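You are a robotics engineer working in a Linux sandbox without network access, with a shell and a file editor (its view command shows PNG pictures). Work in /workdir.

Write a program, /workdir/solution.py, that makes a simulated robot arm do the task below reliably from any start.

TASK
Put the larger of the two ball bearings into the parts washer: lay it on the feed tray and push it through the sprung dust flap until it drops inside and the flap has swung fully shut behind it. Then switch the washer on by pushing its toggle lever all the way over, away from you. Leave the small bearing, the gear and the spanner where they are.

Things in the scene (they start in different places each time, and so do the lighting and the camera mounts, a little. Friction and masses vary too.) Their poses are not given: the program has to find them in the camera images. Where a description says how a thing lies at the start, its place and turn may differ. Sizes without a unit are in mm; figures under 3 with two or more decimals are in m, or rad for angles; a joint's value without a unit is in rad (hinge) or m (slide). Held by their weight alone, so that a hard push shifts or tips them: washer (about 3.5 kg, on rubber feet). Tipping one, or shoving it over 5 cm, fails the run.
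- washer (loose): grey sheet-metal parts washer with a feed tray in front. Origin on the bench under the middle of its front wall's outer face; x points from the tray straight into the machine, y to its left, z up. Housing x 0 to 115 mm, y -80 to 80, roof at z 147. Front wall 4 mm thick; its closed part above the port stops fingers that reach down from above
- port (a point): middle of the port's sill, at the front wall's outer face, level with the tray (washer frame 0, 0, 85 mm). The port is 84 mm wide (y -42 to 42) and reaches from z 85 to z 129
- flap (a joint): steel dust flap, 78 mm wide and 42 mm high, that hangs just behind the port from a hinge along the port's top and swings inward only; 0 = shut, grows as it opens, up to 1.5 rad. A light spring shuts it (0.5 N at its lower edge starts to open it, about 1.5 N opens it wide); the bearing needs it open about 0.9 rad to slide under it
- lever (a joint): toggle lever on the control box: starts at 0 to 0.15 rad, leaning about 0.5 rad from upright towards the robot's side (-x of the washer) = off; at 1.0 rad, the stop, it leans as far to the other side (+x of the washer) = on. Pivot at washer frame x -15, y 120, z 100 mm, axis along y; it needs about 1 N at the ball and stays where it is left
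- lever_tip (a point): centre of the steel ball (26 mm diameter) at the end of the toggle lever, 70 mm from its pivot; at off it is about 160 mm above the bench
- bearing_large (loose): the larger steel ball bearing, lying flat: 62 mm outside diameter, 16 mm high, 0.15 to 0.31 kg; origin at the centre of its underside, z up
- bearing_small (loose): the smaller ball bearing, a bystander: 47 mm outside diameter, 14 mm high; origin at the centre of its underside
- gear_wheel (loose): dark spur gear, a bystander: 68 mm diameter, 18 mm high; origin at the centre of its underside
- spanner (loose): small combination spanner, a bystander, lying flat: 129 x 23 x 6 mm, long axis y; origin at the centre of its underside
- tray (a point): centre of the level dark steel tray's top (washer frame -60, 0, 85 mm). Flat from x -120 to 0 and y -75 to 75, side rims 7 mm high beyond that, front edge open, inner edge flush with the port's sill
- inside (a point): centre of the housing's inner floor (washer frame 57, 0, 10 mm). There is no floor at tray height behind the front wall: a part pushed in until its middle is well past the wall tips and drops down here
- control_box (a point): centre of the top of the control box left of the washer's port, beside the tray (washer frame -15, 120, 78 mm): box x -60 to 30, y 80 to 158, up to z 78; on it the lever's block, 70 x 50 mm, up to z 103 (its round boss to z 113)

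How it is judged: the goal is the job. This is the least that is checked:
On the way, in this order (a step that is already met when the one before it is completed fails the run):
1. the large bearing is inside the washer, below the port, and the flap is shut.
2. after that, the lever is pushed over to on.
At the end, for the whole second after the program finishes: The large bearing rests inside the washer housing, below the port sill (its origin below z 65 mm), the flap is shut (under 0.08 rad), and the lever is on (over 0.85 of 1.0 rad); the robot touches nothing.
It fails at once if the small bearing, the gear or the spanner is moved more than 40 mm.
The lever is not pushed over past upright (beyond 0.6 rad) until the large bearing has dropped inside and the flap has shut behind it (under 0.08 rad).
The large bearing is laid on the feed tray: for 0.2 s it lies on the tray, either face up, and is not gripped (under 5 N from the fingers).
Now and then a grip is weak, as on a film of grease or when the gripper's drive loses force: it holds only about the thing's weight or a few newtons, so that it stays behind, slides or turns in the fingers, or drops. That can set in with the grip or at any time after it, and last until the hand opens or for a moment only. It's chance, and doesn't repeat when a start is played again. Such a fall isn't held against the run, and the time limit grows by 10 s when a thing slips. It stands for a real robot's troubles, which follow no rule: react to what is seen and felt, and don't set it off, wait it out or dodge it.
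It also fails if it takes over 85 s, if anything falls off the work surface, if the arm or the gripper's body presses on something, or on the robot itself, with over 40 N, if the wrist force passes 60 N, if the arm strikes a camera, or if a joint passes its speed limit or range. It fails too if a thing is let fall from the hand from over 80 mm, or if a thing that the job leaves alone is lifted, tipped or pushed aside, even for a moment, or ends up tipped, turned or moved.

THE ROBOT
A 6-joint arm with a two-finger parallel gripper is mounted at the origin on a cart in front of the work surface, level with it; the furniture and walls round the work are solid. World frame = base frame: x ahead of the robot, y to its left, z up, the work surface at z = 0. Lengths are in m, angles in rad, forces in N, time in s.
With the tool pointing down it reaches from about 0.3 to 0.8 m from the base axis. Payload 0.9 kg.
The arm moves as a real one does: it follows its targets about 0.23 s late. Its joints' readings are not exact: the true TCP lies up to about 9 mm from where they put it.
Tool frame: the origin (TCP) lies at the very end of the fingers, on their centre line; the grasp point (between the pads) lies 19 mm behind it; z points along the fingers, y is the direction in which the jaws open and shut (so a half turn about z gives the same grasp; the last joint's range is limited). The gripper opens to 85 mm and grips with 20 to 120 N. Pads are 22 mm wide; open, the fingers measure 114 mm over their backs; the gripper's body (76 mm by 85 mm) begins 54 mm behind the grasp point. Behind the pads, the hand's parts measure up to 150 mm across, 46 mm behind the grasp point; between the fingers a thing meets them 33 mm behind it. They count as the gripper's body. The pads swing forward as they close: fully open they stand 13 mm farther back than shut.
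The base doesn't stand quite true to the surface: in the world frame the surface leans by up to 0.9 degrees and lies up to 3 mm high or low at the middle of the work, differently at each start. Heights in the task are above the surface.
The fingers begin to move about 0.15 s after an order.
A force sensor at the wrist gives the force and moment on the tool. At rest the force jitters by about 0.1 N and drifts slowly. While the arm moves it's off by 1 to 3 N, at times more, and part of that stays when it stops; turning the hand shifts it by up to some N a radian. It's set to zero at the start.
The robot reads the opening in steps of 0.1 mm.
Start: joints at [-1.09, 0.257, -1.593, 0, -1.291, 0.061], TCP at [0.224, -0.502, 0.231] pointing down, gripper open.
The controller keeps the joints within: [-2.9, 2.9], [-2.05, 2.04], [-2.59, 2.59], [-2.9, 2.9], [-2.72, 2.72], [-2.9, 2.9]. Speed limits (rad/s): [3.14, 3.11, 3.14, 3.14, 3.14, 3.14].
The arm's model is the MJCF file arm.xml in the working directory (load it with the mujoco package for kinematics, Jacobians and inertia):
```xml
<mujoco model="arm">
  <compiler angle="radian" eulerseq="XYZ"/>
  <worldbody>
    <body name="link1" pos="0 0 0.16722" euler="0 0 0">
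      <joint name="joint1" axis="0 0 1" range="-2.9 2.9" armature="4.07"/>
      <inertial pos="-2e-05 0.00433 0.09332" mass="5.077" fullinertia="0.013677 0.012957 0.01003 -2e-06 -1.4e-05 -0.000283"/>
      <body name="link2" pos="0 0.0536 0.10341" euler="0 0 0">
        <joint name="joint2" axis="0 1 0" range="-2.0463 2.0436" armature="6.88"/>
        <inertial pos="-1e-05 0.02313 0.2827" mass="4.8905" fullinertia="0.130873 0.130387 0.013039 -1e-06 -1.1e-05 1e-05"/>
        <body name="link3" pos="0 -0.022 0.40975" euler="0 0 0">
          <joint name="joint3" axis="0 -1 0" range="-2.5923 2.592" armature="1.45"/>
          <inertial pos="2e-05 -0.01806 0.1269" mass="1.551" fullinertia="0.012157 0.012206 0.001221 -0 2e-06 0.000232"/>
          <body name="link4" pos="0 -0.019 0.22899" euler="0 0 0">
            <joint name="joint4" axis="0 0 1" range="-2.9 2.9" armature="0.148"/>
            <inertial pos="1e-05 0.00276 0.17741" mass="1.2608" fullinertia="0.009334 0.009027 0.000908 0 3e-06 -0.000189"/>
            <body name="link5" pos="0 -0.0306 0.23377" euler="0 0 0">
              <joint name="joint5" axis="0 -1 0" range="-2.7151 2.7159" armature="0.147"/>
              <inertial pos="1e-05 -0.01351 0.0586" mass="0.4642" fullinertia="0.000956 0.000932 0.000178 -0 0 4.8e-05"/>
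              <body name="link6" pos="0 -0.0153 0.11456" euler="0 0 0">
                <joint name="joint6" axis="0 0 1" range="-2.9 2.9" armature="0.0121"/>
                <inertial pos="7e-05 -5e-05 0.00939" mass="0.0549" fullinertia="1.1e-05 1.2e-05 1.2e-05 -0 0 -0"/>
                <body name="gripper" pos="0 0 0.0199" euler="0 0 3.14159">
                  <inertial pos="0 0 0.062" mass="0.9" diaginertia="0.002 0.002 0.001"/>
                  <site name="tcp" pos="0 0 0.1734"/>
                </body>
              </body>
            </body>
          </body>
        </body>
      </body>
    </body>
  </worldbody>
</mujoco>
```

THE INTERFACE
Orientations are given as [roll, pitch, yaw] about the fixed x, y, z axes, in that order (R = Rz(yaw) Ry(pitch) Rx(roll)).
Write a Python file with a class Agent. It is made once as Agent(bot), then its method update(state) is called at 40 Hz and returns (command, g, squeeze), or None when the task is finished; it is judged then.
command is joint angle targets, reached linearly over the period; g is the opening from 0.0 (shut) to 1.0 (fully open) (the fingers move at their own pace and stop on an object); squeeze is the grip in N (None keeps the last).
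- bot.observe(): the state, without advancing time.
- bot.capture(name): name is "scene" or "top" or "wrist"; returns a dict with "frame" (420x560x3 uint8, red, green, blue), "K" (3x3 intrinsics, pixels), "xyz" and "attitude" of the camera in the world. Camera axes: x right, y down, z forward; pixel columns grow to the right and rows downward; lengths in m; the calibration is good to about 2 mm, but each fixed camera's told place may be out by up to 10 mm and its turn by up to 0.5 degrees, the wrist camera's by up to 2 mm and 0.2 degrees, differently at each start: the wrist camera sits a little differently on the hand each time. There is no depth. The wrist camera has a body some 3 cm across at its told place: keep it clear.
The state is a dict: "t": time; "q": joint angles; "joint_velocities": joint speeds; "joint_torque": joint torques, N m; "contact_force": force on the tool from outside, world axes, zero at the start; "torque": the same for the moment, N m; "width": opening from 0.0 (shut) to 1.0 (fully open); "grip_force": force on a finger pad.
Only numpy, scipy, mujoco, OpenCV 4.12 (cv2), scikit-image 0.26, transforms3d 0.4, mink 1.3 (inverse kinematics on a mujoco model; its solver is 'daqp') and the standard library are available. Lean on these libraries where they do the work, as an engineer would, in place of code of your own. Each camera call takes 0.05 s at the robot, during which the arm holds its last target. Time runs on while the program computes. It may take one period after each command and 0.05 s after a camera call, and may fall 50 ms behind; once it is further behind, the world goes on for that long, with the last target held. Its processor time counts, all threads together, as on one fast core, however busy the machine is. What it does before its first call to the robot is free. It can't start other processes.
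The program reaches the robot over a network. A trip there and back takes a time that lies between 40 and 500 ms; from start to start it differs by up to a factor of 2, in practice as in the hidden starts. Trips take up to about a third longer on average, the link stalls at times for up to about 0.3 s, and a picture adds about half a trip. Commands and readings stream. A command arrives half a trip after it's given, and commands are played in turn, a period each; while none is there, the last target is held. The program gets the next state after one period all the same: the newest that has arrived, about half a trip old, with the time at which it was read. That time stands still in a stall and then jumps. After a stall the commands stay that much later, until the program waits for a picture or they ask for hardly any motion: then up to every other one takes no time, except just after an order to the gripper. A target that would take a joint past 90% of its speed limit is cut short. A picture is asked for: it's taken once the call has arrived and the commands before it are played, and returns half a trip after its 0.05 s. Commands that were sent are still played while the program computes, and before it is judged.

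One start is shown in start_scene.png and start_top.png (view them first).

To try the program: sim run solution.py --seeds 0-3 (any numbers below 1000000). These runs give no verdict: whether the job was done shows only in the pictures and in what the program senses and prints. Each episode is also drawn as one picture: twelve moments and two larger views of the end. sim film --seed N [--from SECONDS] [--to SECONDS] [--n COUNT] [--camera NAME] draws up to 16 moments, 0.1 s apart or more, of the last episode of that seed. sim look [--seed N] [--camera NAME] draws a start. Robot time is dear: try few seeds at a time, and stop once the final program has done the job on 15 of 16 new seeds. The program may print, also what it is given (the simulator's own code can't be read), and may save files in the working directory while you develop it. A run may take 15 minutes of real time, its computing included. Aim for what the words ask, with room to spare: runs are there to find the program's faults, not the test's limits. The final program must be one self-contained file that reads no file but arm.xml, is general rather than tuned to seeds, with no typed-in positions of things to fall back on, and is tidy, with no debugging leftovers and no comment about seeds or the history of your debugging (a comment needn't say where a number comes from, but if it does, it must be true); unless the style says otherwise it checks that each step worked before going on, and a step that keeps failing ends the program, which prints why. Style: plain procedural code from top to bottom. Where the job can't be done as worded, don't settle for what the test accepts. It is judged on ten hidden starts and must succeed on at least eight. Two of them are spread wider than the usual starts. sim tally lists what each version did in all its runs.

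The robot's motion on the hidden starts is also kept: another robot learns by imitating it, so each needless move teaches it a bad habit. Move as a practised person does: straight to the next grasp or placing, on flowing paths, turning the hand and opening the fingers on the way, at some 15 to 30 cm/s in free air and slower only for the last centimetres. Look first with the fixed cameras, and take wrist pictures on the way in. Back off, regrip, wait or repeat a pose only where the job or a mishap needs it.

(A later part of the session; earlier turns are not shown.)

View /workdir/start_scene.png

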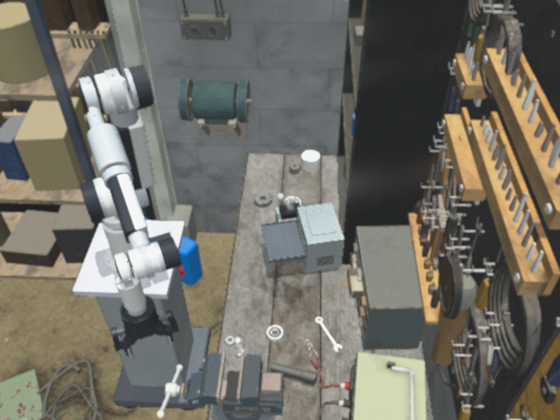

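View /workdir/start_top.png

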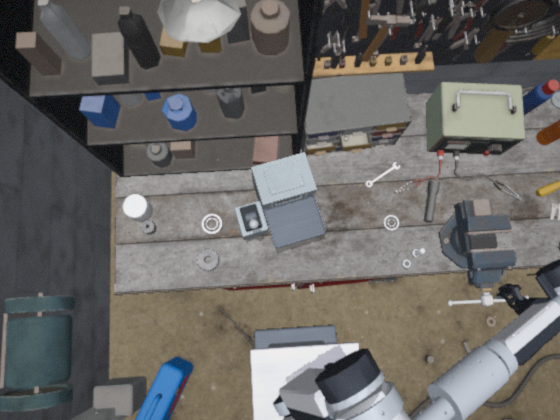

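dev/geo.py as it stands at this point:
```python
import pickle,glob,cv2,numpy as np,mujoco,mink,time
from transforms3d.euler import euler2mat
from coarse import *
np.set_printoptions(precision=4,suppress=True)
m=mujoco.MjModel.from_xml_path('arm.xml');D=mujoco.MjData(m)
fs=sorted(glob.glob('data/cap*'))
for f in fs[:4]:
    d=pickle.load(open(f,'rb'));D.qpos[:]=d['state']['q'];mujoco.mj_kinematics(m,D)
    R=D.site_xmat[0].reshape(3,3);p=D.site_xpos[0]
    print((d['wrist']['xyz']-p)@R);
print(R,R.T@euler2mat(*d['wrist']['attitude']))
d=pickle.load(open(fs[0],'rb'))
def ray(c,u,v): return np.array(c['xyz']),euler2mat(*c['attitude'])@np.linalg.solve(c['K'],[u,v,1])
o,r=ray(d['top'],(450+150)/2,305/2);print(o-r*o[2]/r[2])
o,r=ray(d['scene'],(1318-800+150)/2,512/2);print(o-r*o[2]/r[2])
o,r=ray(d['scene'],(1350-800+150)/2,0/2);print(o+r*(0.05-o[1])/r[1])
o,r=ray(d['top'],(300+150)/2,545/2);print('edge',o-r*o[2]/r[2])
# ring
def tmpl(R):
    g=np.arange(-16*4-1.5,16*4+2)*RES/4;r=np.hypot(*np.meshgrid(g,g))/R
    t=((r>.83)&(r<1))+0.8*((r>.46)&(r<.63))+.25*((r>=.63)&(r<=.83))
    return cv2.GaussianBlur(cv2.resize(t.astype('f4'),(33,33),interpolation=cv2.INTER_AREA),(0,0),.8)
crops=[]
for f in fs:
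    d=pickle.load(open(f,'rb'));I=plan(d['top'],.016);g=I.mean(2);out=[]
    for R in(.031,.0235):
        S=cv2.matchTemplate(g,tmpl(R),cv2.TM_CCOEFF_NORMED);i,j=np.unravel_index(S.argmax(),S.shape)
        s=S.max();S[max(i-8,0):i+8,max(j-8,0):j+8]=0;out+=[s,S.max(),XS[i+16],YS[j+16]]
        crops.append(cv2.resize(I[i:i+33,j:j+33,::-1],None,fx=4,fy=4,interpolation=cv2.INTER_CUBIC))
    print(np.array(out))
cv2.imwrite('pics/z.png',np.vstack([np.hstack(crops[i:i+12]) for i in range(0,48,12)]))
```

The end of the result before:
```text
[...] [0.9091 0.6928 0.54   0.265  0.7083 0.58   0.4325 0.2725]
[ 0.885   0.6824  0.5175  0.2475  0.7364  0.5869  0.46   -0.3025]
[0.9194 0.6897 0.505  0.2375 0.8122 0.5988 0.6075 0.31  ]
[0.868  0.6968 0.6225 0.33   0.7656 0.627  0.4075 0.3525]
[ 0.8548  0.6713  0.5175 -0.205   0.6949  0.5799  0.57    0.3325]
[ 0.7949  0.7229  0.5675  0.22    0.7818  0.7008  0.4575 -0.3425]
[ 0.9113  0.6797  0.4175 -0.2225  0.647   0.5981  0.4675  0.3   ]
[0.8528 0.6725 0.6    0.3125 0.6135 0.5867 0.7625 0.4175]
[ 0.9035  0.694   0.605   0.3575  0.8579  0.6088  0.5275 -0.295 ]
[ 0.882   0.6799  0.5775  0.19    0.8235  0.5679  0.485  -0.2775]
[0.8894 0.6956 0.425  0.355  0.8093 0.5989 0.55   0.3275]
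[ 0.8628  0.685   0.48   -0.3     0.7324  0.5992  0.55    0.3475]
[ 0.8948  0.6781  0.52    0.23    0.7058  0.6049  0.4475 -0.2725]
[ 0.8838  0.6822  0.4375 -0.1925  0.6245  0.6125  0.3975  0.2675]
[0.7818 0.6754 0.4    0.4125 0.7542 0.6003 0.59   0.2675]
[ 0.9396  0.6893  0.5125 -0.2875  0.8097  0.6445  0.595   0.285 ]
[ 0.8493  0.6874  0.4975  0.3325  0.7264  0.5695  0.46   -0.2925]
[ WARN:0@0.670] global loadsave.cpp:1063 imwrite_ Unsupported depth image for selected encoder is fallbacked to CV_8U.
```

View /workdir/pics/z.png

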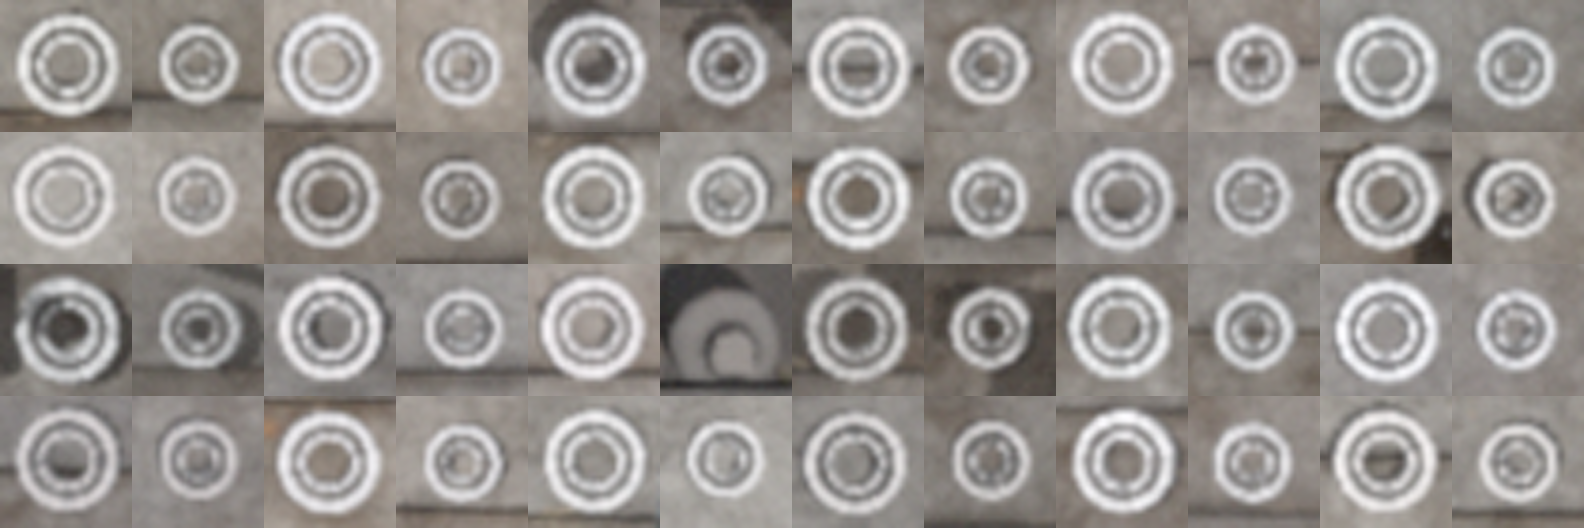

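```bash
cd /workdir; cat > dev/base.py <<'E'
import cv2, mink, mujoco, numpy as np, pickle
from types import SimpleNamespace
from scipy.ndimage import convolve1d
from scipy.signal.windows import hann
from transforms3d.euler import euler2mat
DT=0.025
def project(c,P):
    p=(P-c['xyz'])@euler2mat(*c['attitude'])@np.array(c['K']).T
    return p[...,:2]/p[...,2:]
def plan(c,z,xs,ys):
    X,Y=np.meshgrid(xs,ys,indexing='ij')
    uv=project(c,np.stack([X,Y,X*0+z],-1)).astype('f4')
    return cv2.remap(c['frame'],uv,None,cv2.INTER_CUBIC,borderMode=cv2.BORDER_REPLICATE).astype('f4')
RECTS=[(0,.115,-.08,.08,.147),(-.12,0,-.078,.078,.09),(-.06,.03,.08,.158,.078),(-.05,.02,.095,.145,.103)]
def washer(c):
    RES=.004;XS=np.arange(.2,.9,RES);YS=np.arange(-.5,.55,RES);G=[]
    for r in RECTS:
        L=np.log(cv2.GaussianBlur(plan(c,r[4],XS,YS).mean(2),(0,0),0.8)+15)
        G.append((cv2.Sobel(L,-1,0,1)/8,cv2.Sobel(L,-1,1,0)/8))
    best=[];n=44
    for yaw in np.arange(-0.72,0.73,0.06):
        co,si=np.cos(yaw),np.sin(yaw);S=np.zeros((len(XS)-2*n,len(YS)-2*n),'f4')
        for (x0,x1,y0,y1,z),(gx,gy) in zip(RECTS,G):
            e=(np.minimum(np.abs(gx*co+gy*si),.08)-np.minimum(np.abs(-gx*si+gy*co),.08)).astype('f4')
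            for sg,p,q in ((1,(x0,y0),(x0,y1)),(1,(x1,y0),(x1,y1)),(-1,(x0,y0),(x1,y0)),(-1,(x0,y1),(x1,y1))):
                P=np.linspace(p,q,14)[1:-1]@np.array([[co,si],[-si,co]])
                for i,j in np.rint(P/RES).astype(int)+n: S+=np.float32(sg)*e[i:i+S.shape[0],j:j+S.shape[1]]
        i,j=np.unravel_index(S.argmax(),S.shape);best.append((S.max(),XS[i+n],YS[j+n],yaw))
    return np.array(max(best))
def ring(c,R):
    RES=.0015;XS=np.arange(.28,.74,RES);YS=np.arange(-.5,.55,RES)
    bp=lambda g:cv2.GaussianBlur(g,(0,0),.7)-cv2.GaussianBlur(g,(0,0),3)
    g=np.arange(-40,41)*RES;r=np.hypot(*np.meshgrid(g,g))/R
    t=((r>.83)&(r<1))+0.8*((r>.46)&(r<.63))+.25*((r>=.63)&(r<=.83))
    n=int(R/RES)+3;t=bp(cv2.GaussianBlur(t.astype('f4'),(0,0),1.2))[40-n:41+n,40-n:41+n]
    S=cv2.matchTemplate(bp(plan(c,.016,XS,YS).mean(2)),t,cv2.TM_CCOEFF_NORMED);i,j=np.unravel_index(S.argmax(),S.shape)
    s=S.max();S[max(i-14,0):i+14,max(j-14,0):j+14]=0
    return np.array([XS[i+n],YS[j+n],s,S.max()])
def rot(yaw,tilt): return euler2mat(np.pi,-tilt,yaw)
def make(bot):
    m=mujoco.MjModel.from_xml_path('arm.xml');st=bot.observe()
    cfg=mink.Configuration(m);cfg.update(np.array(st['q']))
    T=cfg.get_transform_frame_to_world('tcp','site').as_matrix()
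    return SimpleNamespace(bot=bot,cfg=cfg,task=mink.FrameTask('tcp','site',1.,.3),state=st,pose=np.r_[T[:3,3],np.arctan2(T[1,0],T[0,0]),0,.085],log=[],pics=[])
def step(r,pose):
    r.task.set_target(mink.SE3.from_rotation_and_translation(mink.SO3.from_matrix(rot(*pose[3:5])),pose[:3]))
    for _ in range(2): r.cfg.integrate_inplace(mink.solve_ik(r.cfg,[r.task],DT,'daqp',1e-8),DT)
    r.pose=pose
    r.state=yield r.cfg.q.copy(),pose[5]/.085,60
    r.log.append((pose,r.cfg.q.copy(),r.state))
def glide(r,*legs):
    P=[r.pose];T=[0]
    for p,v in legs:
        p=np.array(p,float);d=p-P[-1];T.append(T[-1]+max(np.linalg.norm(d[:3])/v,np.abs(d[3:5]).max()/1.2,DT));P.append(p)
    w=hann(15)[1:-1];t=np.arange(-5*DT,T[-1]+7*DT,DT)
    path=convolve1d(np.array([np.interp(t,T,c) for c in np.array(P).T]).T,w/w.sum(),axis=0,mode='nearest')
    for p in path: yield from step(r,p)
def hold(r,s):
    for _ in range(round(s/DT)): yield from step(r,r.pose)
def cap(r,n,tag):
    c=r.bot.capture(n);r.pics.append((tag,c,r.bot.observe()));return c
class Agent:
    def __init__(s,bot): s.r=make(bot);s.g=job(s.r);s.first=True
    def update(s,st):
        try:
            if s.first: s.first=False;return next(s.g)
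            return s.g.send(st)
        except StopIteration:
            pickle.dump((s.r.log,s.r.pics),open('/workdir/data/ex_%d.pkl'%int(s.r.pics[0][1]['xyz'][0]*1e6),'wb'));return None
E
cp dev/base.py dev/ex.py; cat >> dev/ex.py <<'E'
def job(r):
    top=cap(r,'top','top');_,wx,wy,wa=washer(top);b=ring(top,.031);print(wx,wy,wa,b,r.bot.observe()['t'])
    W=lambda x,y,z:(wx+x*np.cos(wa)-y*np.sin(wa),wy+x*np.sin(wa)+y*np.cos(wa),z)
    T=.35
    yield from glide(r,((.36,-.3,.24,wa,T/2,.085),.3),((b[0],b[1],.22,wa,T,.085),.3),((b[0],b[1],.07,wa,T,.085),.25))
    cap(r,'wrist','b0');yield from hold(r,.6);cap(r,'wrist','b1')
    yield from glide(r,((b[0],b[1],.035,wa,T,.085),.1));yield from hold(r,.6);cap(r,'wrist','b2')
    yield from glide(r,((b[0],b[1],.21,wa,T,.062),.25),((*W(-.05,0,.21),wa,T,.062),.25),((*W(-.05,0,.14),wa,T,.062),.25))
    cap(r,'wrist','w0');yield from hold(r,.6);cap(r,'wrist','w1')
    yield from glide(r,((*W(-.05,0,.115),wa,.6,.02),.1));yield from hold(r,.6);cap(r,'wrist','w2');cap(r,'scene','s');cap(r,'top','t')
    yield from glide(r,((*W(-.11,0,.16),wa,T,.0),.2),((*W(-.11,.12,.16),wa,T,.0),.2));yield from hold(r,.6);cap(r,'wrist','l')
E
cat > dev/t1.py <<'E'
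from base import *
import glob,time
for f in sorted(glob.glob('data/cap*')):
    d=pickle.load(open(f,'rb'));t=time.process_time();w=washer(d['top']);t1=time.process_time();print(w.round(3),ring(d['top'],.031).round(3),ring(d['top'],.0235).round(3),round(t1-t,2),round(time.process_time()-t1,2))
E
python dev/t1.py; sim run dev/ex.py --seeds 0-1
cat > dev/show.py <<'E'
import pickle,sys,cv2,numpy as np
log,pics=pickle.load(open(sys.argv[1],'rb'))[:2]
ims=[cv2.putText(c['frame'][...,::-1].copy(),str(t),(5,20),0,.7,(0,0,255),2) for t,c,s in pics]
while len(ims)%3: ims.append(ims[0]*0)
cv2.imwrite('pics/z.png',np.vstack([np.hstack(ims[i:i+3]) for i in range(0,len(ims),3)]))
E
ls data/ex*
```

```text
[ 8.738  0.54  -0.072  0.24 ] [0.448 0.256 0.864 0.507] [0.6   0.331 0.746 0.373] 0.11 0.07
[ 8.999  0.504 -0.076  0.12 ] [0.445 0.321 0.861 0.472] [0.576 0.301 0.755 0.335] 0.11 0.06
[ 9.747  0.452 -0.144 -0.24 ] [0.568 0.235 0.859 0.367] [ 0.51  -0.326  0.763  0.375] 0.1 0.05
[ 9.831  0.528  0.072 -0.18 ] [0.484 0.384 0.893 0.476] [ 0.528 -0.306  0.794  0.341] 0.08 0.05
[ 9.231  0.568 -0.04   0.18 ] [0.532 0.355 0.888 0.49 ] [0.624 0.354 0.726 0.36 ] 0.1 0.05
[ 9.725  0.548 -0.016  0.   ] [0.469 0.271 0.885 0.524] [0.594 0.354 0.764 0.336] 0.09 0.06
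[ 1.0242e+01  5.6000e-01  8.0000e-03 -2.4000e-01] [0.421 0.309 0.854 0.533] [0.58  0.364 0.74  0.347] 0.09 0.05
[ 9.914  0.56  -0.068 -0.06 ] [0.54  0.265 0.904 0.506] [0.435 0.271 0.718 0.341] 0.09 0.05
[ 8.809  0.552 -0.052 -0.06 ] [0.517 0.247 0.891 0.508] [ 0.459 -0.302  0.762  0.365] 0.11 0.06
[ 8.469  0.544  0.    -0.24 ] [0.505 0.238 0.924 0.44 ] [0.607 0.31  0.716 0.35 ] 0.11 0.06
[ 8.577  0.476  0.104 -0.24 ] [0.624 0.331 0.907 0.454] [0.406 0.352 0.699 0.343] 0.1 0.06
[ 9.136  0.548 -0.028 -0.18 ] [ 0.517 -0.204  0.888  0.463] [0.571 0.331 0.737 0.34 ] 0.11 0.06
[ 8.968  0.54  -0.048  0.   ] [0.568 0.222 0.823 0.536] [ 0.457 -0.341  0.76   0.375] 0.1 0.05
[ 9.14e+00  5.08e-01 -4.00e-03  1.80e-01] [ 0.417 -0.222  0.922  0.473] [0.468 0.301 0.731 0.377] 0.08 0.05
[ 8.227  0.548 -0.072  0.06 ] [0.6   0.312 0.897 0.506] [0.424 0.331 0.71  0.355] 0.08 0.05
[ 9.368  0.564 -0.024 -0.18 ] [0.606 0.357 0.89  0.511] [ 0.526 -0.294  0.748  0.378] 0.09 0.05
[ 9.796  0.568 -0.064 -0.24 ] [0.576 0.189 0.892 0.451] [ 0.486 -0.278  0.77   0.372] 0.08 0.05
[ 9.256  0.512 -0.012  0.   ] [0.426 0.355 0.876 0.479] [0.55  0.327 0.727 0.333] 0.1 0.06
[ 9.427  0.536  0.036 -0.06 ] [ 0.48  -0.299  0.894  0.534] [0.549 0.348 0.733 0.405] 0.09 0.05
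[ 9.102  0.564  0.    -0.12 ] [0.52  0.229 0.896 0.473] [ 0.448 -0.272  0.722  0.365] 0.09 0.05
[10.396  0.528 -0.068 -0.06 ] [ 0.438 -0.192  0.897  0.46 ] [0.396 0.268 0.683 0.349] 0.08 0.05
[ 9.084  0.476  0.076 -0.12 ] [0.402 0.411 0.887 0.423] [0.589 0.268 0.754 0.34 ] 0.09 0.05
[ 9.418  0.508 -0.116 -0.06 ] [ 0.513 -0.287  0.899  0.438] [0.595 0.285 0.714 0.352] 0.09 0.05
[10.201  0.496 -0.1    0.12 ] [0.498 0.333 0.885 0.389] [ 0.462 -0.291  0.716  0.355] 0.11 0.06
seed 0: ran (14.8 s, 0.12 s of it while the program computed)
  peaks (forces smoothed over 0.04 s; joint_speed as a share of its limit): {'wrist_N': 1.26, 'joint_speed': 0.45}
  printed:
    0.5680000000000003 -0.06399999999999961 -0.23999999999999955 [0.5755     0.1885     0.89179438 0.4508886 ] 0.275
seed 1: ran (15.74 s, 0.11 s of it while the program computed)
  peaks (forces smoothed over 0.04 s; joint_speed as a share of its limit): {'wrist_N': 1.26, 'joint_speed': 0.41}
  printed:
    0.5400000000000003 -0.07199999999999962 0.24000000000000088 [0.448      0.256      0.86435825 0.50699514] 0.275
seed 0 drawn, picture: /workdir/pics/film_26_0.png
seed 1 drawn, picture: /workdir/pics/film_26_1.png
2 run
data/ex_285803.pkl
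data/ex_297691.pkl
```

```bash
cd /workdir; python dev/show.py data/ex_297691.pkl; cp pics/z.png pics/z2.png; python dev/show.py data/ex_285803.pkl
```

View /workdir/pics/z.png

View /workdir/pics/z2.png

View /workdir/pics/film_26_0.png

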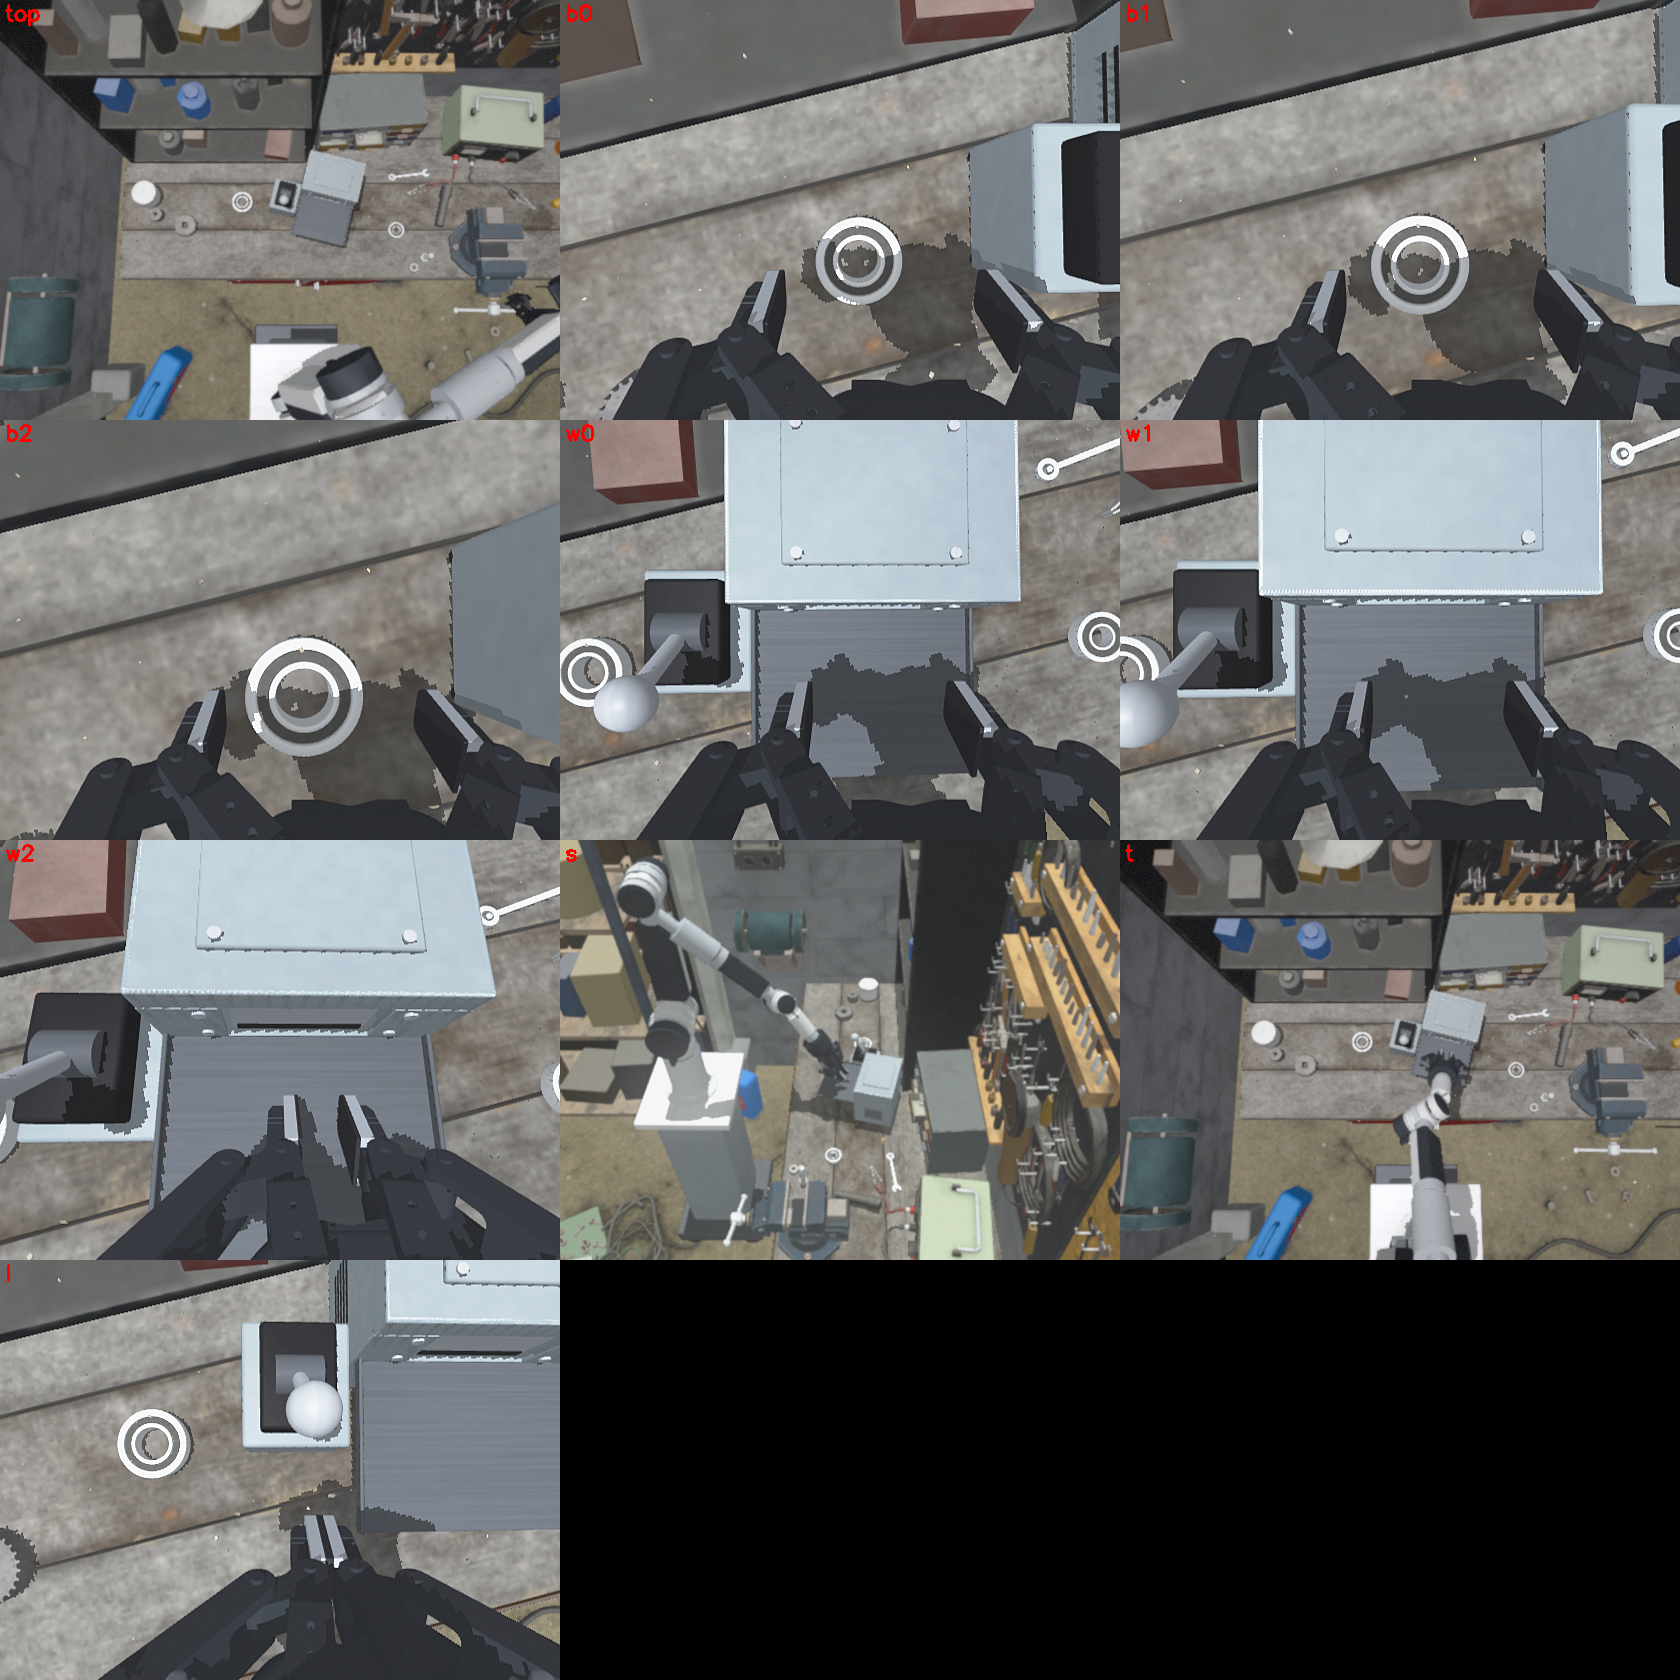

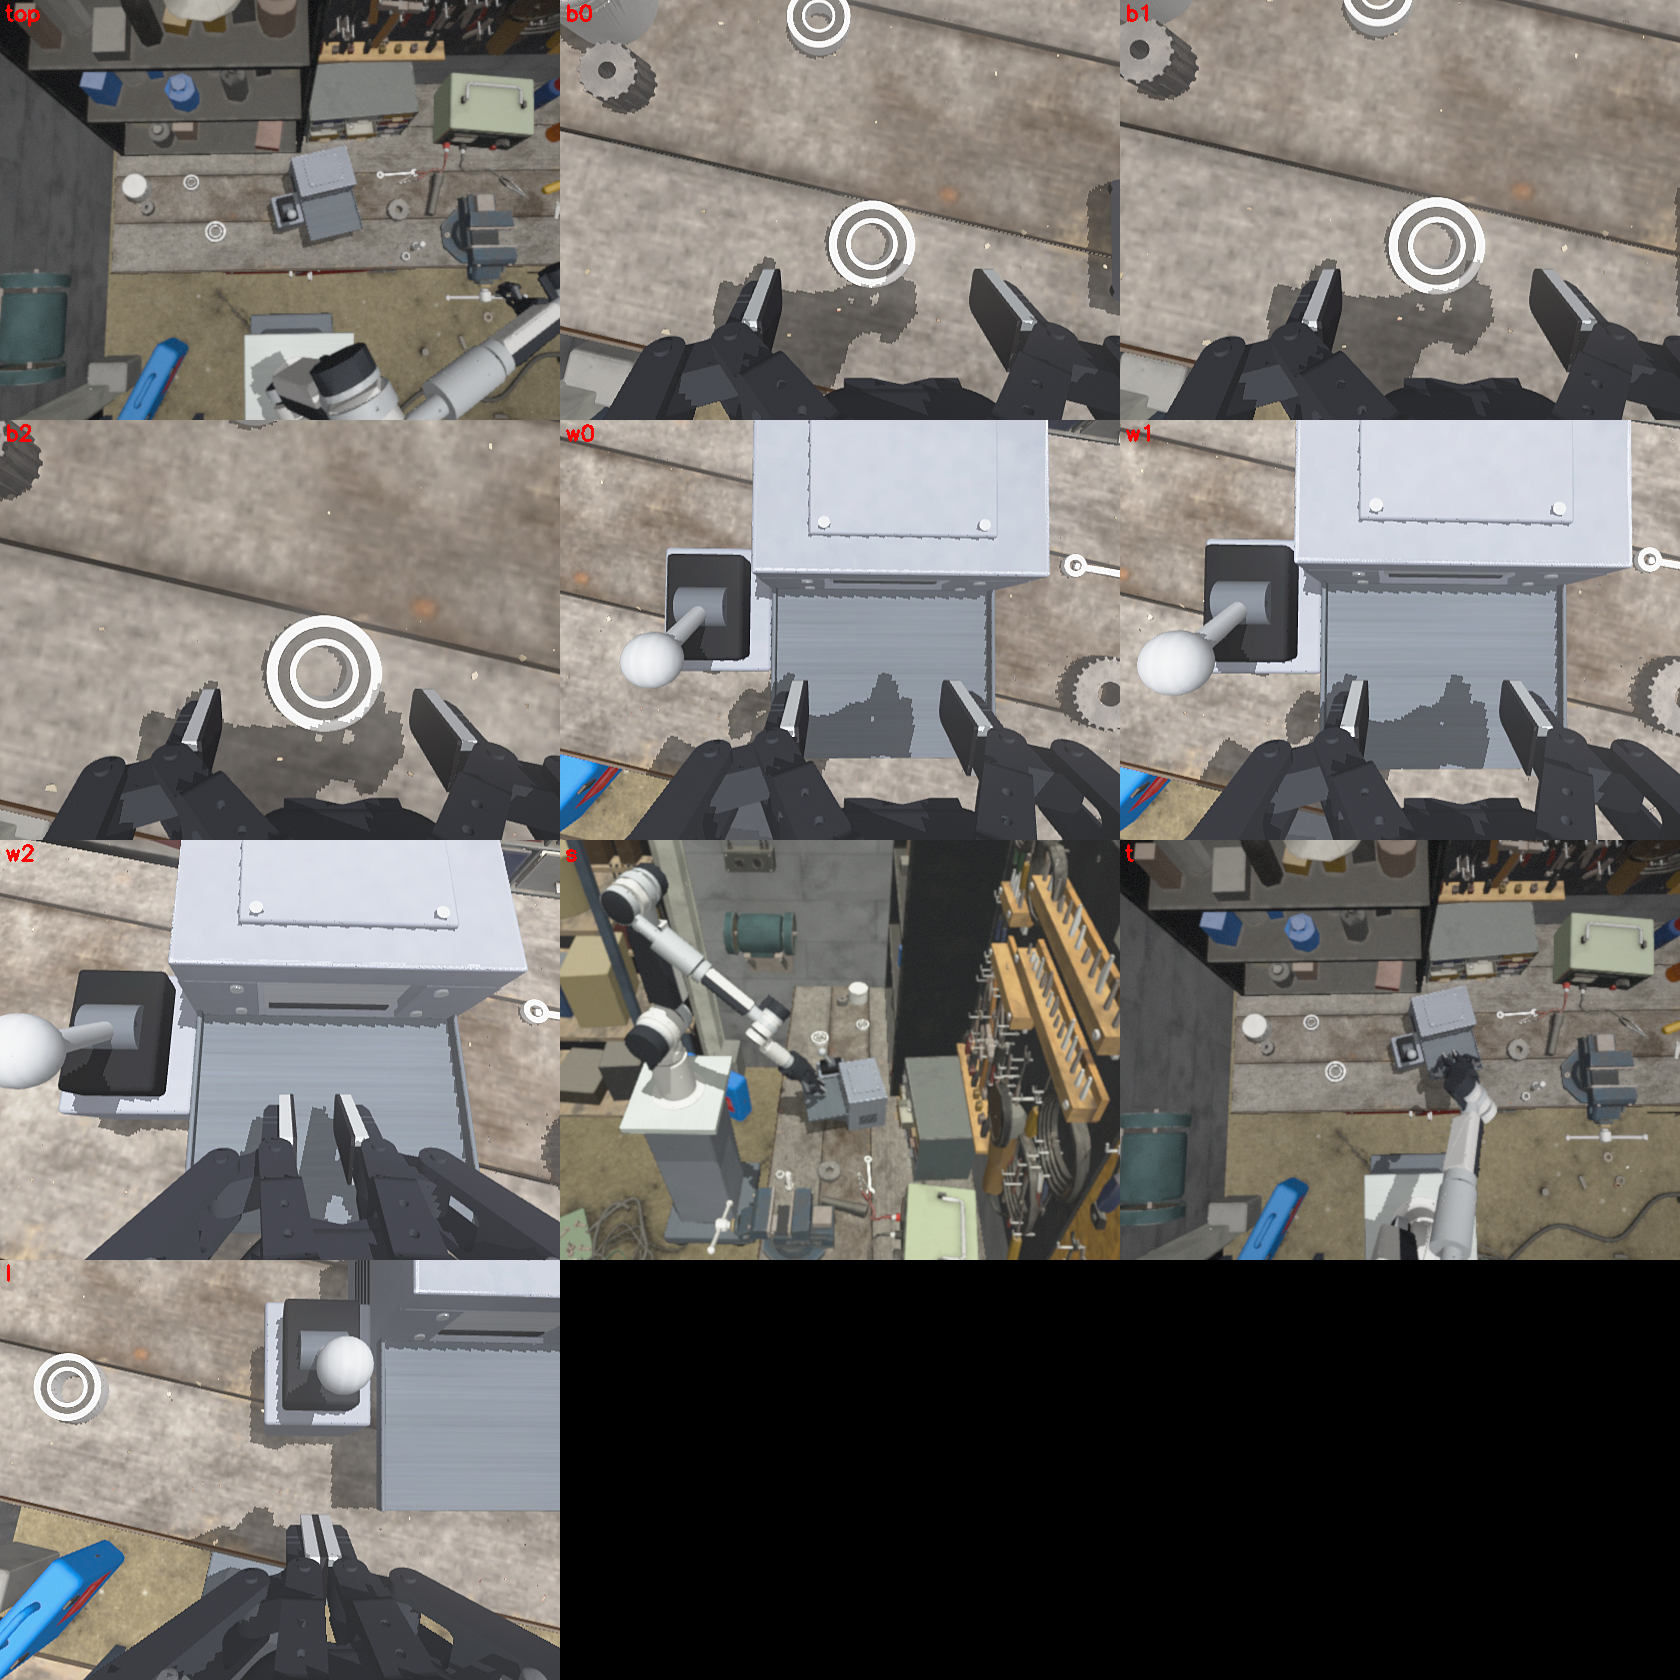

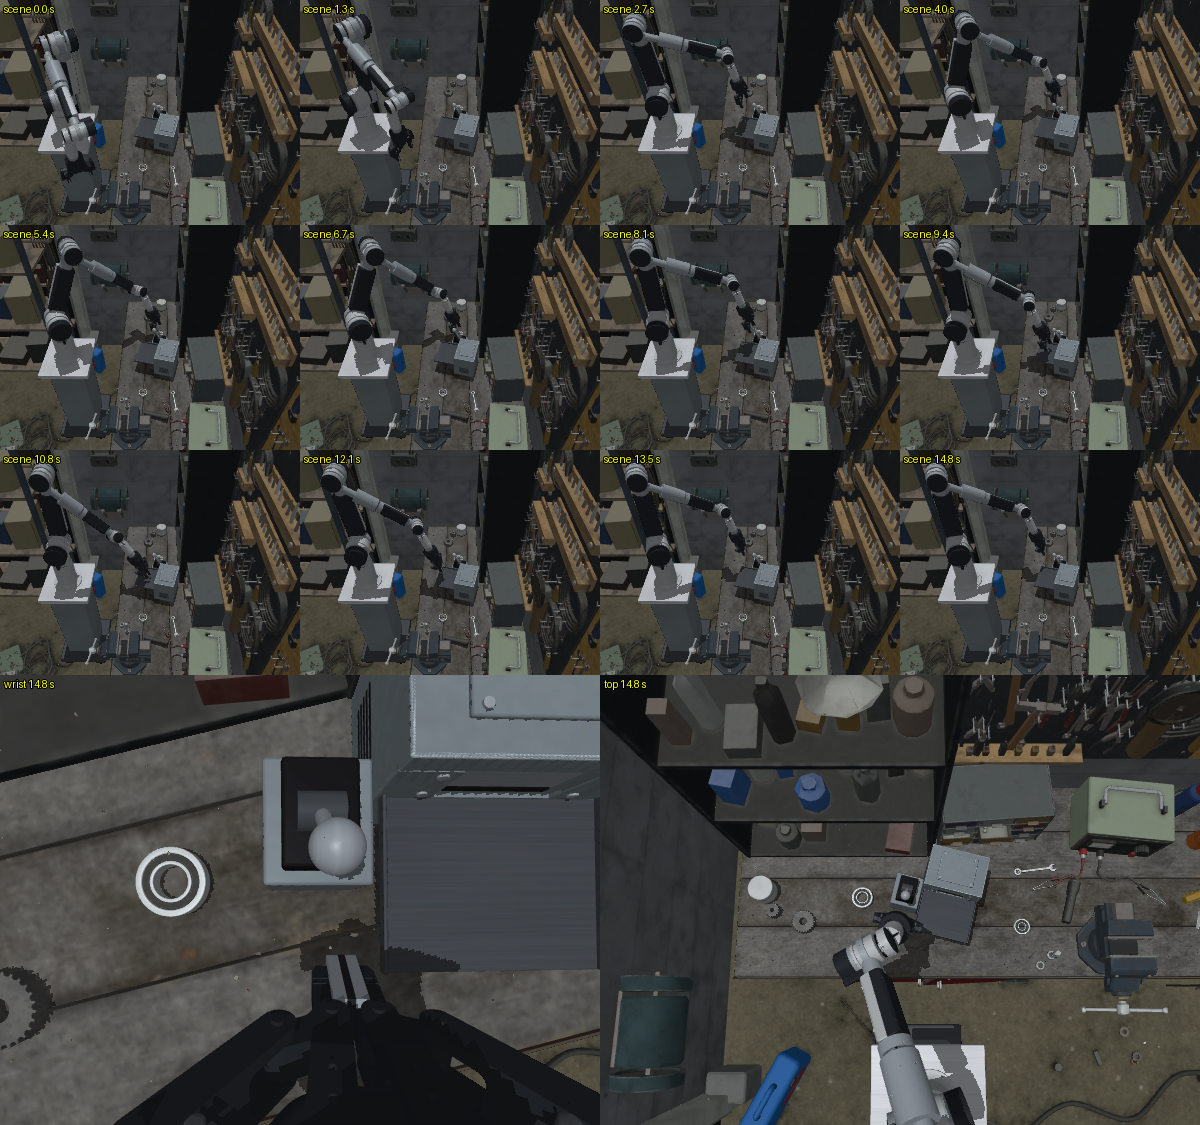

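```bash
cd /workdir; cat > dev/t2.py <<'E'
from base import *
np.set_printoptions(precision=3,suppress=True,linewidth=170)
m=mujoco.MjModel.from_xml_path('arm.xml');D=mujoco.MjData(m)
def fk(q): D.qpos[:]=q;mujoco.mj_kinematics(m,D);return D.site_xpos[0].copy()
log,pics=pickle.load(open('data/ex_297691.pkl','rb'))
for p,q,s in log[::8]: print('%.2f'%s['t'],p[:3],((fk(s['q'])-p[:3])*1e3).round(1),s['q'].round(2),s['contact_force'].round(1),'%.1f %.1f'%(p[5]*1e3,s['width']*85))
class B:
    def observe(s): return {'q':[0,0.2,-2,0,-.6,0]}
for wx in(.43,.47,.52,.58):
  for x,z,t in((-.045,.09,.35),(-.09,.09,.25),(-.09,.09,.35),(0,.093,.35),(0,.093,.5),(0,.093,.6),(-.08,.155,.2),(-.08,.155,.35)):
    r=make(B())
    for _ in range(10): next(step(r,np.array([wx+x,0.0,z,0,t,0])))
    print(wx,x,z,t,r.cfg.q)
E
python dev/t2.py
```

```text
0.30 [ 0.224 -0.502  0.231] [-0. -0. -0.] [-1.09  0.26 -1.59  0.   -1.29  0.06] [-0.1 -0.1 -0. ] 85.0 85.0
0.50 [ 0.233 -0.488  0.231] [ -9.2 -13.6  -0.6] [-1.09  0.26 -1.59  0.   -1.29  0.06] [ 0.1 -0.   0.1] 85.0 85.0
0.70 [ 0.256 -0.454  0.233] [-29.8 -43.6  -3.2] [-1.08  0.25 -1.61  0.   -1.28  0.03] [-0.  -0.6 -1.4] 85.0 85.0
0.90 [ 0.28  -0.419  0.235] [-38.5 -56.6  -3.3] [-1.04  0.2  -1.66  0.   -1.26 -0.08] [0.4 1.  0.2] 85.0 85.0
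1.10 [ 0.303 -0.384  0.236] [-40.  -60.   -2.8] [-0.98  0.14 -1.72  0.01 -1.23 -0.24] [-0.4  1.6 -0.1] 85.0 85.0
1.29 [ 0.327 -0.35   0.238] [-41.3 -62.2  -2.8] [-0.92  0.09 -1.78  0.03 -1.2  -0.41] [1.2 2.3 1.9] 85.0 85.0
1.50 [ 0.35  -0.314  0.239] [-40.2 -61.3  -2.7] [-0.85  0.04 -1.82  0.07 -1.19 -0.6 ] [1.3 3.6 0. ] 85.0 85.0
1.69 [ 0.365 -0.266  0.239] [-33.2 -76.7  -0.7] [-0.79  0.01 -1.85  0.1  -1.18 -0.78] [0.8 4.1 0.4] 85.0 85.0
1.90 [ 0.375 -0.206  0.237] [-21.3 -94.3   1.6] [-0.72 -0.02 -1.88  0.14 -1.18 -0.91] [1.6 5.3 2. ] 85.0 85.0
2.10 [ 0.384 -0.147  0.235] [ -16.5 -101.     3.2] [-0.61 -0.09 -1.95  0.15 -1.16 -0.88] [0.7 5.7 0.5] 85.0 85.0
2.30 [ 0.394 -0.088  0.232] [ -14.4 -101.8    3.9] [-0.49 -0.16 -2.02  0.15 -1.13 -0.77] [2.  5.9 1.2] 85.0 85.0
2.49 [ 0.403 -0.029  0.23 ] [ -14.1 -104.2    4.1] [-0.34 -0.22 -2.08  0.14 -1.1  -0.63] [1.1 6.4 0.7] 85.0 85.0
2.69 [0.412 0.03  0.228] [ -14.1 -104.7    4. ] [-0.18 -0.26 -2.12  0.11 -1.06 -0.46] [0.6 4.8 1.9] 85.0 85.0
2.89 [0.422 0.09  0.226] [ -14.1 -105.2    3.9] [-0.   -0.28 -2.14  0.07 -1.02 -0.27] [-0.3  6.3  1.3] 85.0 85.0
3.10 [0.431 0.149 0.224] [ -13.9 -103.3    5.6] [ 0.18 -0.27 -2.15  0.02 -0.98 -0.07] [0.4 5.1 1.1] 85.0 85.0
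3.29 [0.44  0.208 0.222] [ -16.3 -106.8    3.4] [ 0.33 -0.23 -2.14 -0.03 -0.94  0.11] [ 0.9  6.4 -0.1] 85.0 85.0
3.50 [0.447 0.253 0.208] [-13.4 -90.2  15.6] [ 0.48 -0.17 -2.1  -0.1  -0.9   0.29] [-0.7  5.7  0.6] 85.0 85.0
3.69 [0.448 0.256 0.16 ] [ -5.7 -40.6  57.7] [ 0.59 -0.09 -2.06 -0.15 -0.87  0.43] [-0.8  5.5  0.7] 85.0 85.0
3.90 [0.448 0.256 0.11 ] [ 0.4 -9.1 81.4] [ 0.65 -0.02 -2.06 -0.19 -0.79  0.52] [-0.8  6.2  1.2] 85.0 85.0
4.09 [0.448 0.256 0.073] [ 1.9 -1.7 76.8] [ 0.66  0.05 -2.1  -0.22 -0.69  0.58] [0.2 5.4 0.9] 85.0 85.0
4.53 [0.448 0.256 0.07 ] [ 1.  -0.1  7.9] [ 0.66  0.17 -2.16 -0.29 -0.51  0.66] [0.3 5.7 1.1] 85.0 85.0
4.73 [0.448 0.256 0.07 ] [0.5 0.2 2.6] [ 0.66  0.18 -2.16 -0.3  -0.5   0.67] [0.2 5.6 1.4] 85.0 85.0
4.93 [0.448 0.256 0.07 ] [0.2 0.2 0.9] [ 0.66  0.18 -2.16 -0.3  -0.49  0.67] [-0.1  5.4  1.5] 85.0 85.0
5.35 [0.448 0.256 0.07 ] [0.  0.  0.4] [ 0.66  0.18 -2.16 -0.3  -0.49  0.67] [0.1 5.6 1.6] 85.0 85.0
5.55 [0.448 0.256 0.057] [ 0.   0.1 12.4] [ 0.66  0.18 -2.16 -0.3  -0.49  0.67] [0.3 5.6 1.9] 85.0 85.0
5.75 [0.448 0.256 0.039] [ 0.3  0.4 25.7] [ 0.66  0.19 -2.17 -0.31 -0.48  0.68] [0.3 6.4 1.5] 85.0 85.0
5.94 [0.448 0.256 0.035] [-0.2  0.4 15.1] [ 0.66  0.22 -2.18 -0.34 -0.44  0.71] [-0.3  5.4  1. ] 85.0 85.0
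6.15 [0.448 0.256 0.035] [-0.7  0.5  3.6] [ 0.66  0.25 -2.18 -0.36 -0.42  0.73] [-0.1  5.8  1. ] 85.0 85.0
6.34 [0.448 0.256 0.035] [-0.4  0.9  1.2] [ 0.66  0.25 -2.18 -0.36 -0.41  0.74] [-0.7  5.8  1. ] 85.0 85.0
6.77 [0.448 0.256 0.035] [0.  0.1 0.1] [ 0.66  0.25 -2.19 -0.37 -0.4   0.74] [0.2 5.5 1.5] 85.0 85.0
6.97 [0.448 0.256 0.055] [  0.    0.  -19.5] [ 0.66  0.25 -2.19 -0.37 -0.4   0.74] [0.1 5.7 1.4] 82.4 85.0
7.17 [0.448 0.256 0.104] [ -2.6  -2.7 -65.5] [ 0.66  0.24 -2.19 -0.35 -0.42  0.72] [-1.1  5.7 -0.4] 76.0 83.8
7.38 [0.448 0.256 0.154] [ -0.5  -3.1 -81.5] [ 0.66  0.18 -2.16 -0.3  -0.51  0.67] [-0.8  5.1  1.1] 69.4 78.0
7.58 [0.448 0.252 0.2  ] [  0.7   0.6 -81.9] [ 0.66  0.1  -2.12 -0.25 -0.62  0.61] [-0.6  5.2  1.1] 63.3 71.4
7.77 [0.454 0.213 0.21 ] [ -4.2  40.3 -47.2] [ 0.66  0.03 -2.08 -0.22 -0.73  0.57] [-0.   4.6  2.7] 62.0 65.5
7.97 [0.46  0.163 0.21 ] [ -9.   72.9 -14.5] [ 0.63 -0.03 -2.06 -0.18 -0.8   0.49] [-0.1  6.7  2. ] 62.0 62.0
8.18 [0.466 0.113 0.21 ] [-8.2 83.1 -2.5] [ 0.53 -0.08 -2.07 -0.14 -0.82  0.37] [-0.2  5.5  1.7] 62.0 62.0
8.37 [0.473 0.064 0.21 ] [-8.6 87.  -0.4] [ 0.42 -0.11 -2.09 -0.09 -0.82  0.23] [-0.6  5.9  2.3] 62.0 62.0
8.57 [0.479 0.014 0.21 ] [-8.6 87.4  0.1] [ 0.29 -0.13 -2.1  -0.03 -0.83  0.07] [0.  5.8 0.4] 62.0 62.0
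8.77 [ 0.485 -0.035  0.21 ] [-10.8  87.1  -1.7] [ 0.16 -0.13 -2.1   0.03 -0.83 -0.1 ] [0.7 5.6 0.8] 62.0 62.0
8.97 [ 0.491 -0.078  0.203] [-9.8 78.3  7.2] [ 0.02 -0.12 -2.08  0.1  -0.85 -0.27] [-0.7  4.9  0.9] 62.0 62.0
9.18 [ 0.491 -0.084  0.16 ] [-4.5 36.9 48.4] [-0.1  -0.09 -2.05  0.15 -0.86 -0.42] [0.9 5.4 1.9] 62.0 62.0
9.38 [ 0.491 -0.084  0.14 ] [ 0.4  9.4 47.9] [-0.17 -0.04 -2.05  0.19 -0.82 -0.51] [-0.5  3.9  1.7] 62.0 62.0
9.81 [ 0.491 -0.084  0.14 ] [0.3 0.6 4. ] [-0.19  0.03 -2.09  0.22 -0.72 -0.58] [-0.   5.   1.8] 62.0 62.0
10.01 [ 0.491 -0.084  0.14 ] [0.3 0.2 1.3] [-0.19  0.03 -2.09  0.22 -0.71 -0.58] [0.  5.4 1.1] 62.0 62.0
10.21 [ 0.491 -0.084  0.14 ] [0.1 0.1 0.4] [-0.19  0.03 -2.09  0.22 -0.71 -0.58] [0.4 5.3 1.6] 62.0 62.0
10.63 [ 0.491 -0.084  0.137] [ 0.  -0.   2.6] [-0.19  0.03 -2.09  0.22 -0.71 -0.58] [0.4 5.5 1.3] 57.7 62.0
10.83 [ 0.491 -0.084  0.121] [ 0.3  0.4 17.1] [-0.2   0.03 -2.1   0.24 -0.7  -0.6 ] [-0.2  6.5  2.1] 29.7 61.0
11.03 [ 0.491 -0.084  0.115] [ 0.2  3.8 11.8] [-0.23  0.02 -2.15  0.38 -0.61 -0.75] [-1.3  4.9  1.9] 20.0 41.8
11.23 [ 0.491 -0.084  0.115] [-1.1  3.   0.9] [-0.28  0.01 -2.21  0.59 -0.51 -0.99] [-1.3  5.4  1.8] 20.0 20.3
11.43 [ 0.491 -0.084  0.115] [-1.1  0.8 -2. ] [-0.3   0.01 -2.23  0.68 -0.48 -1.08] [-1.5  4.8  1.4] 20.0 20.0
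11.62 [ 0.491 -0.084  0.115] [-0.3  0.3 -1. ] [-0.3   0.01 -2.24  0.7  -0.47 -1.1 ] [-1.2  4.9  1.6] 20.0 20.0
12.48 [ 0.482 -0.086  0.122] [ 9.   2.2 -6.9] [-0.31  0.   -2.24  0.7  -0.47 -1.11] [-1.3  4.8  1.8] 16.9 20.0
12.68 [ 0.453 -0.093  0.145] [ 35.4   7.  -28.2] [-0.31 -0.   -2.24  0.66 -0.48 -1.07] [-1.1  4.8  2.1] 6.7 19.0
12.89 [ 0.43  -0.083  0.16 ] [ 37.2  -5.  -30.9] [-0.29 -0.05 -2.23  0.48 -0.58 -0.89] [0.5 5.1 1.5] 0.2 9.8
13.08 [ 0.42  -0.045  0.16 ] [ 25.  -42.7 -13.5] [-0.26 -0.11 -2.22  0.32 -0.7  -0.72] [-0.6  6.   1.5] 0.0 1.2
13.29 [ 0.411 -0.006  0.16 ] [ 20.1 -60.3  -2.1] [-0.19 -0.17 -2.23  0.23 -0.75 -0.56] [0.6 5.9 1.4] 0.0 0.0
13.48 [0.405 0.018 0.16 ] [ 14.8 -51.2  -0.1] [-0.08 -0.21 -2.27  0.16 -0.75 -0.42] [-1.   4.4  1.5] 0.0 0.0
13.68 [0.405 0.018 0.16 ] [  5.  -19.1   0.1] [ 0.02 -0.25 -2.3   0.11 -0.75 -0.28] [0.4 5.2 0.8] 0.0 0.0
13.88 [0.405 0.018 0.16 ] [ 1.3 -5.4  0.2] [ 0.07 -0.26 -2.31  0.09 -0.75 -0.22] [0.3 5.1 1.2] 0.0 0.0
14.09 [0.405 0.018 0.16 ] [ 0.3 -1.7 -0.1] [ 0.08 -0.27 -2.32  0.08 -0.75 -0.2 ] [0.1 5.6 1.6] 0.0 0.0
0.43 -0.045 0.09 0.35 [ 0.119 -0.198 -2.463 -0.081 -0.53   0.181]
0.43 -0.09 0.09 0.25 [ 0.126 -0.268 -2.487 -0.05  -0.676  0.161]
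0.43 -0.09 0.09 0.35 [ 0.142 -0.345 -2.567 -0.089 -0.575  0.208]
0.43 0 0.093 0.35 [ 0.102 -0.079 -2.353 -0.071 -0.52   0.158]
0.43 0 0.093 0.5 [ 0.116 -0.149 -2.479 -0.177 -0.319  0.27 ]
0.43 0 0.093 0.6 [ 0.116 -0.181 -2.574 -0.407 -0.165  0.498]
0.43 -0.08 0.155 0.2 [ 0.115 -0.32  -2.348 -0.029 -0.916  0.131]
0.43 -0.08 0.155 0.35 [ 0.136 -0.447 -2.461 -0.066 -0.781  0.175]
0.47 -0.045 0.09 0.35 [ 0.104 -0.085 -2.368 -0.073 -0.512  0.161]
0.47 -0.09 0.09 0.25 [ 0.11  -0.148 -2.394 -0.045 -0.648  0.142]
0.47 -0.09 0.09 0.35 [ 0.121 -0.213 -2.475 -0.081 -0.534  0.184]
0.47 0 0.093 0.35 [ 0.091  0.022 -2.255 -0.063 -0.517  0.141]
0.47 0 0.093 0.5 [ 0.102 -0.041 -2.381 -0.162 -0.307  0.244]
0.47 0 0.093 0.6 [ 0.1   -0.068 -2.478 -0.401 -0.145  0.48 ]
0.47 -0.08 0.155 0.2 [ 0.101 -0.203 -2.26  -0.026 -0.886  0.116]
0.47 -0.08 0.155 0.35 [ 0.117 -0.314 -2.377 -0.06  -0.732  0.155]
0.52 -0.045 0.09 0.35 [ 0.09   0.04  -2.245 -0.063 -0.509  0.14 ]
0.52 -0.09 0.09 0.25 [ 0.094 -0.016 -2.274 -0.039 -0.635  0.123]
0.52 -0.09 0.09 0.35 [ 0.102 -0.072 -2.356 -0.072 -0.511  0.159]
0.52 0 0.093 0.35 [ 0.08   0.137 -2.128 -0.055 -0.528  0.123]
0.52 0 0.093 0.5 [ 0.088  0.08  -2.256 -0.139 -0.31   0.21 ]
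0.52 0 0.093 0.6 [ 0.088  0.056 -2.351 -0.35  -0.146  0.419]
0.52 -0.08 0.155 0.2 [ 0.088 -0.069 -2.144 -0.023 -0.867  0.101]
0.52 -0.08 0.155 0.35 [ 0.1   -0.168 -2.265 -0.053 -0.697  0.134]
0.58 -0.045 0.09 0.35 [ 0.077  0.175 -2.092 -0.053 -0.526  0.119]
0.58 -0.09 0.09 0.25 [ 0.08   0.125 -2.124 -0.033 -0.644  0.104]
0.58 -0.09 0.09 0.35 [ 0.087  0.075 -2.207 -0.061 -0.511  0.134]
0.58 0 0.093 0.35 [ 0.07   0.266 -1.969 -0.045 -0.557  0.104]
0.58 0 0.093 0.5 [ 0.076  0.211 -2.099 -0.112 -0.334  0.173]
0.58 0 0.093 0.6 [ 0.078  0.188 -2.191 -0.263 -0.171  0.324]
0.58 -0.08 0.155 0.2 [ 0.076  0.078 -1.997 -0.02  -0.868  0.087]
0.58 -0.08 0.155 0.35 [ 0.084 -0.012 -2.123 -0.046 -0.682  0.115]
```

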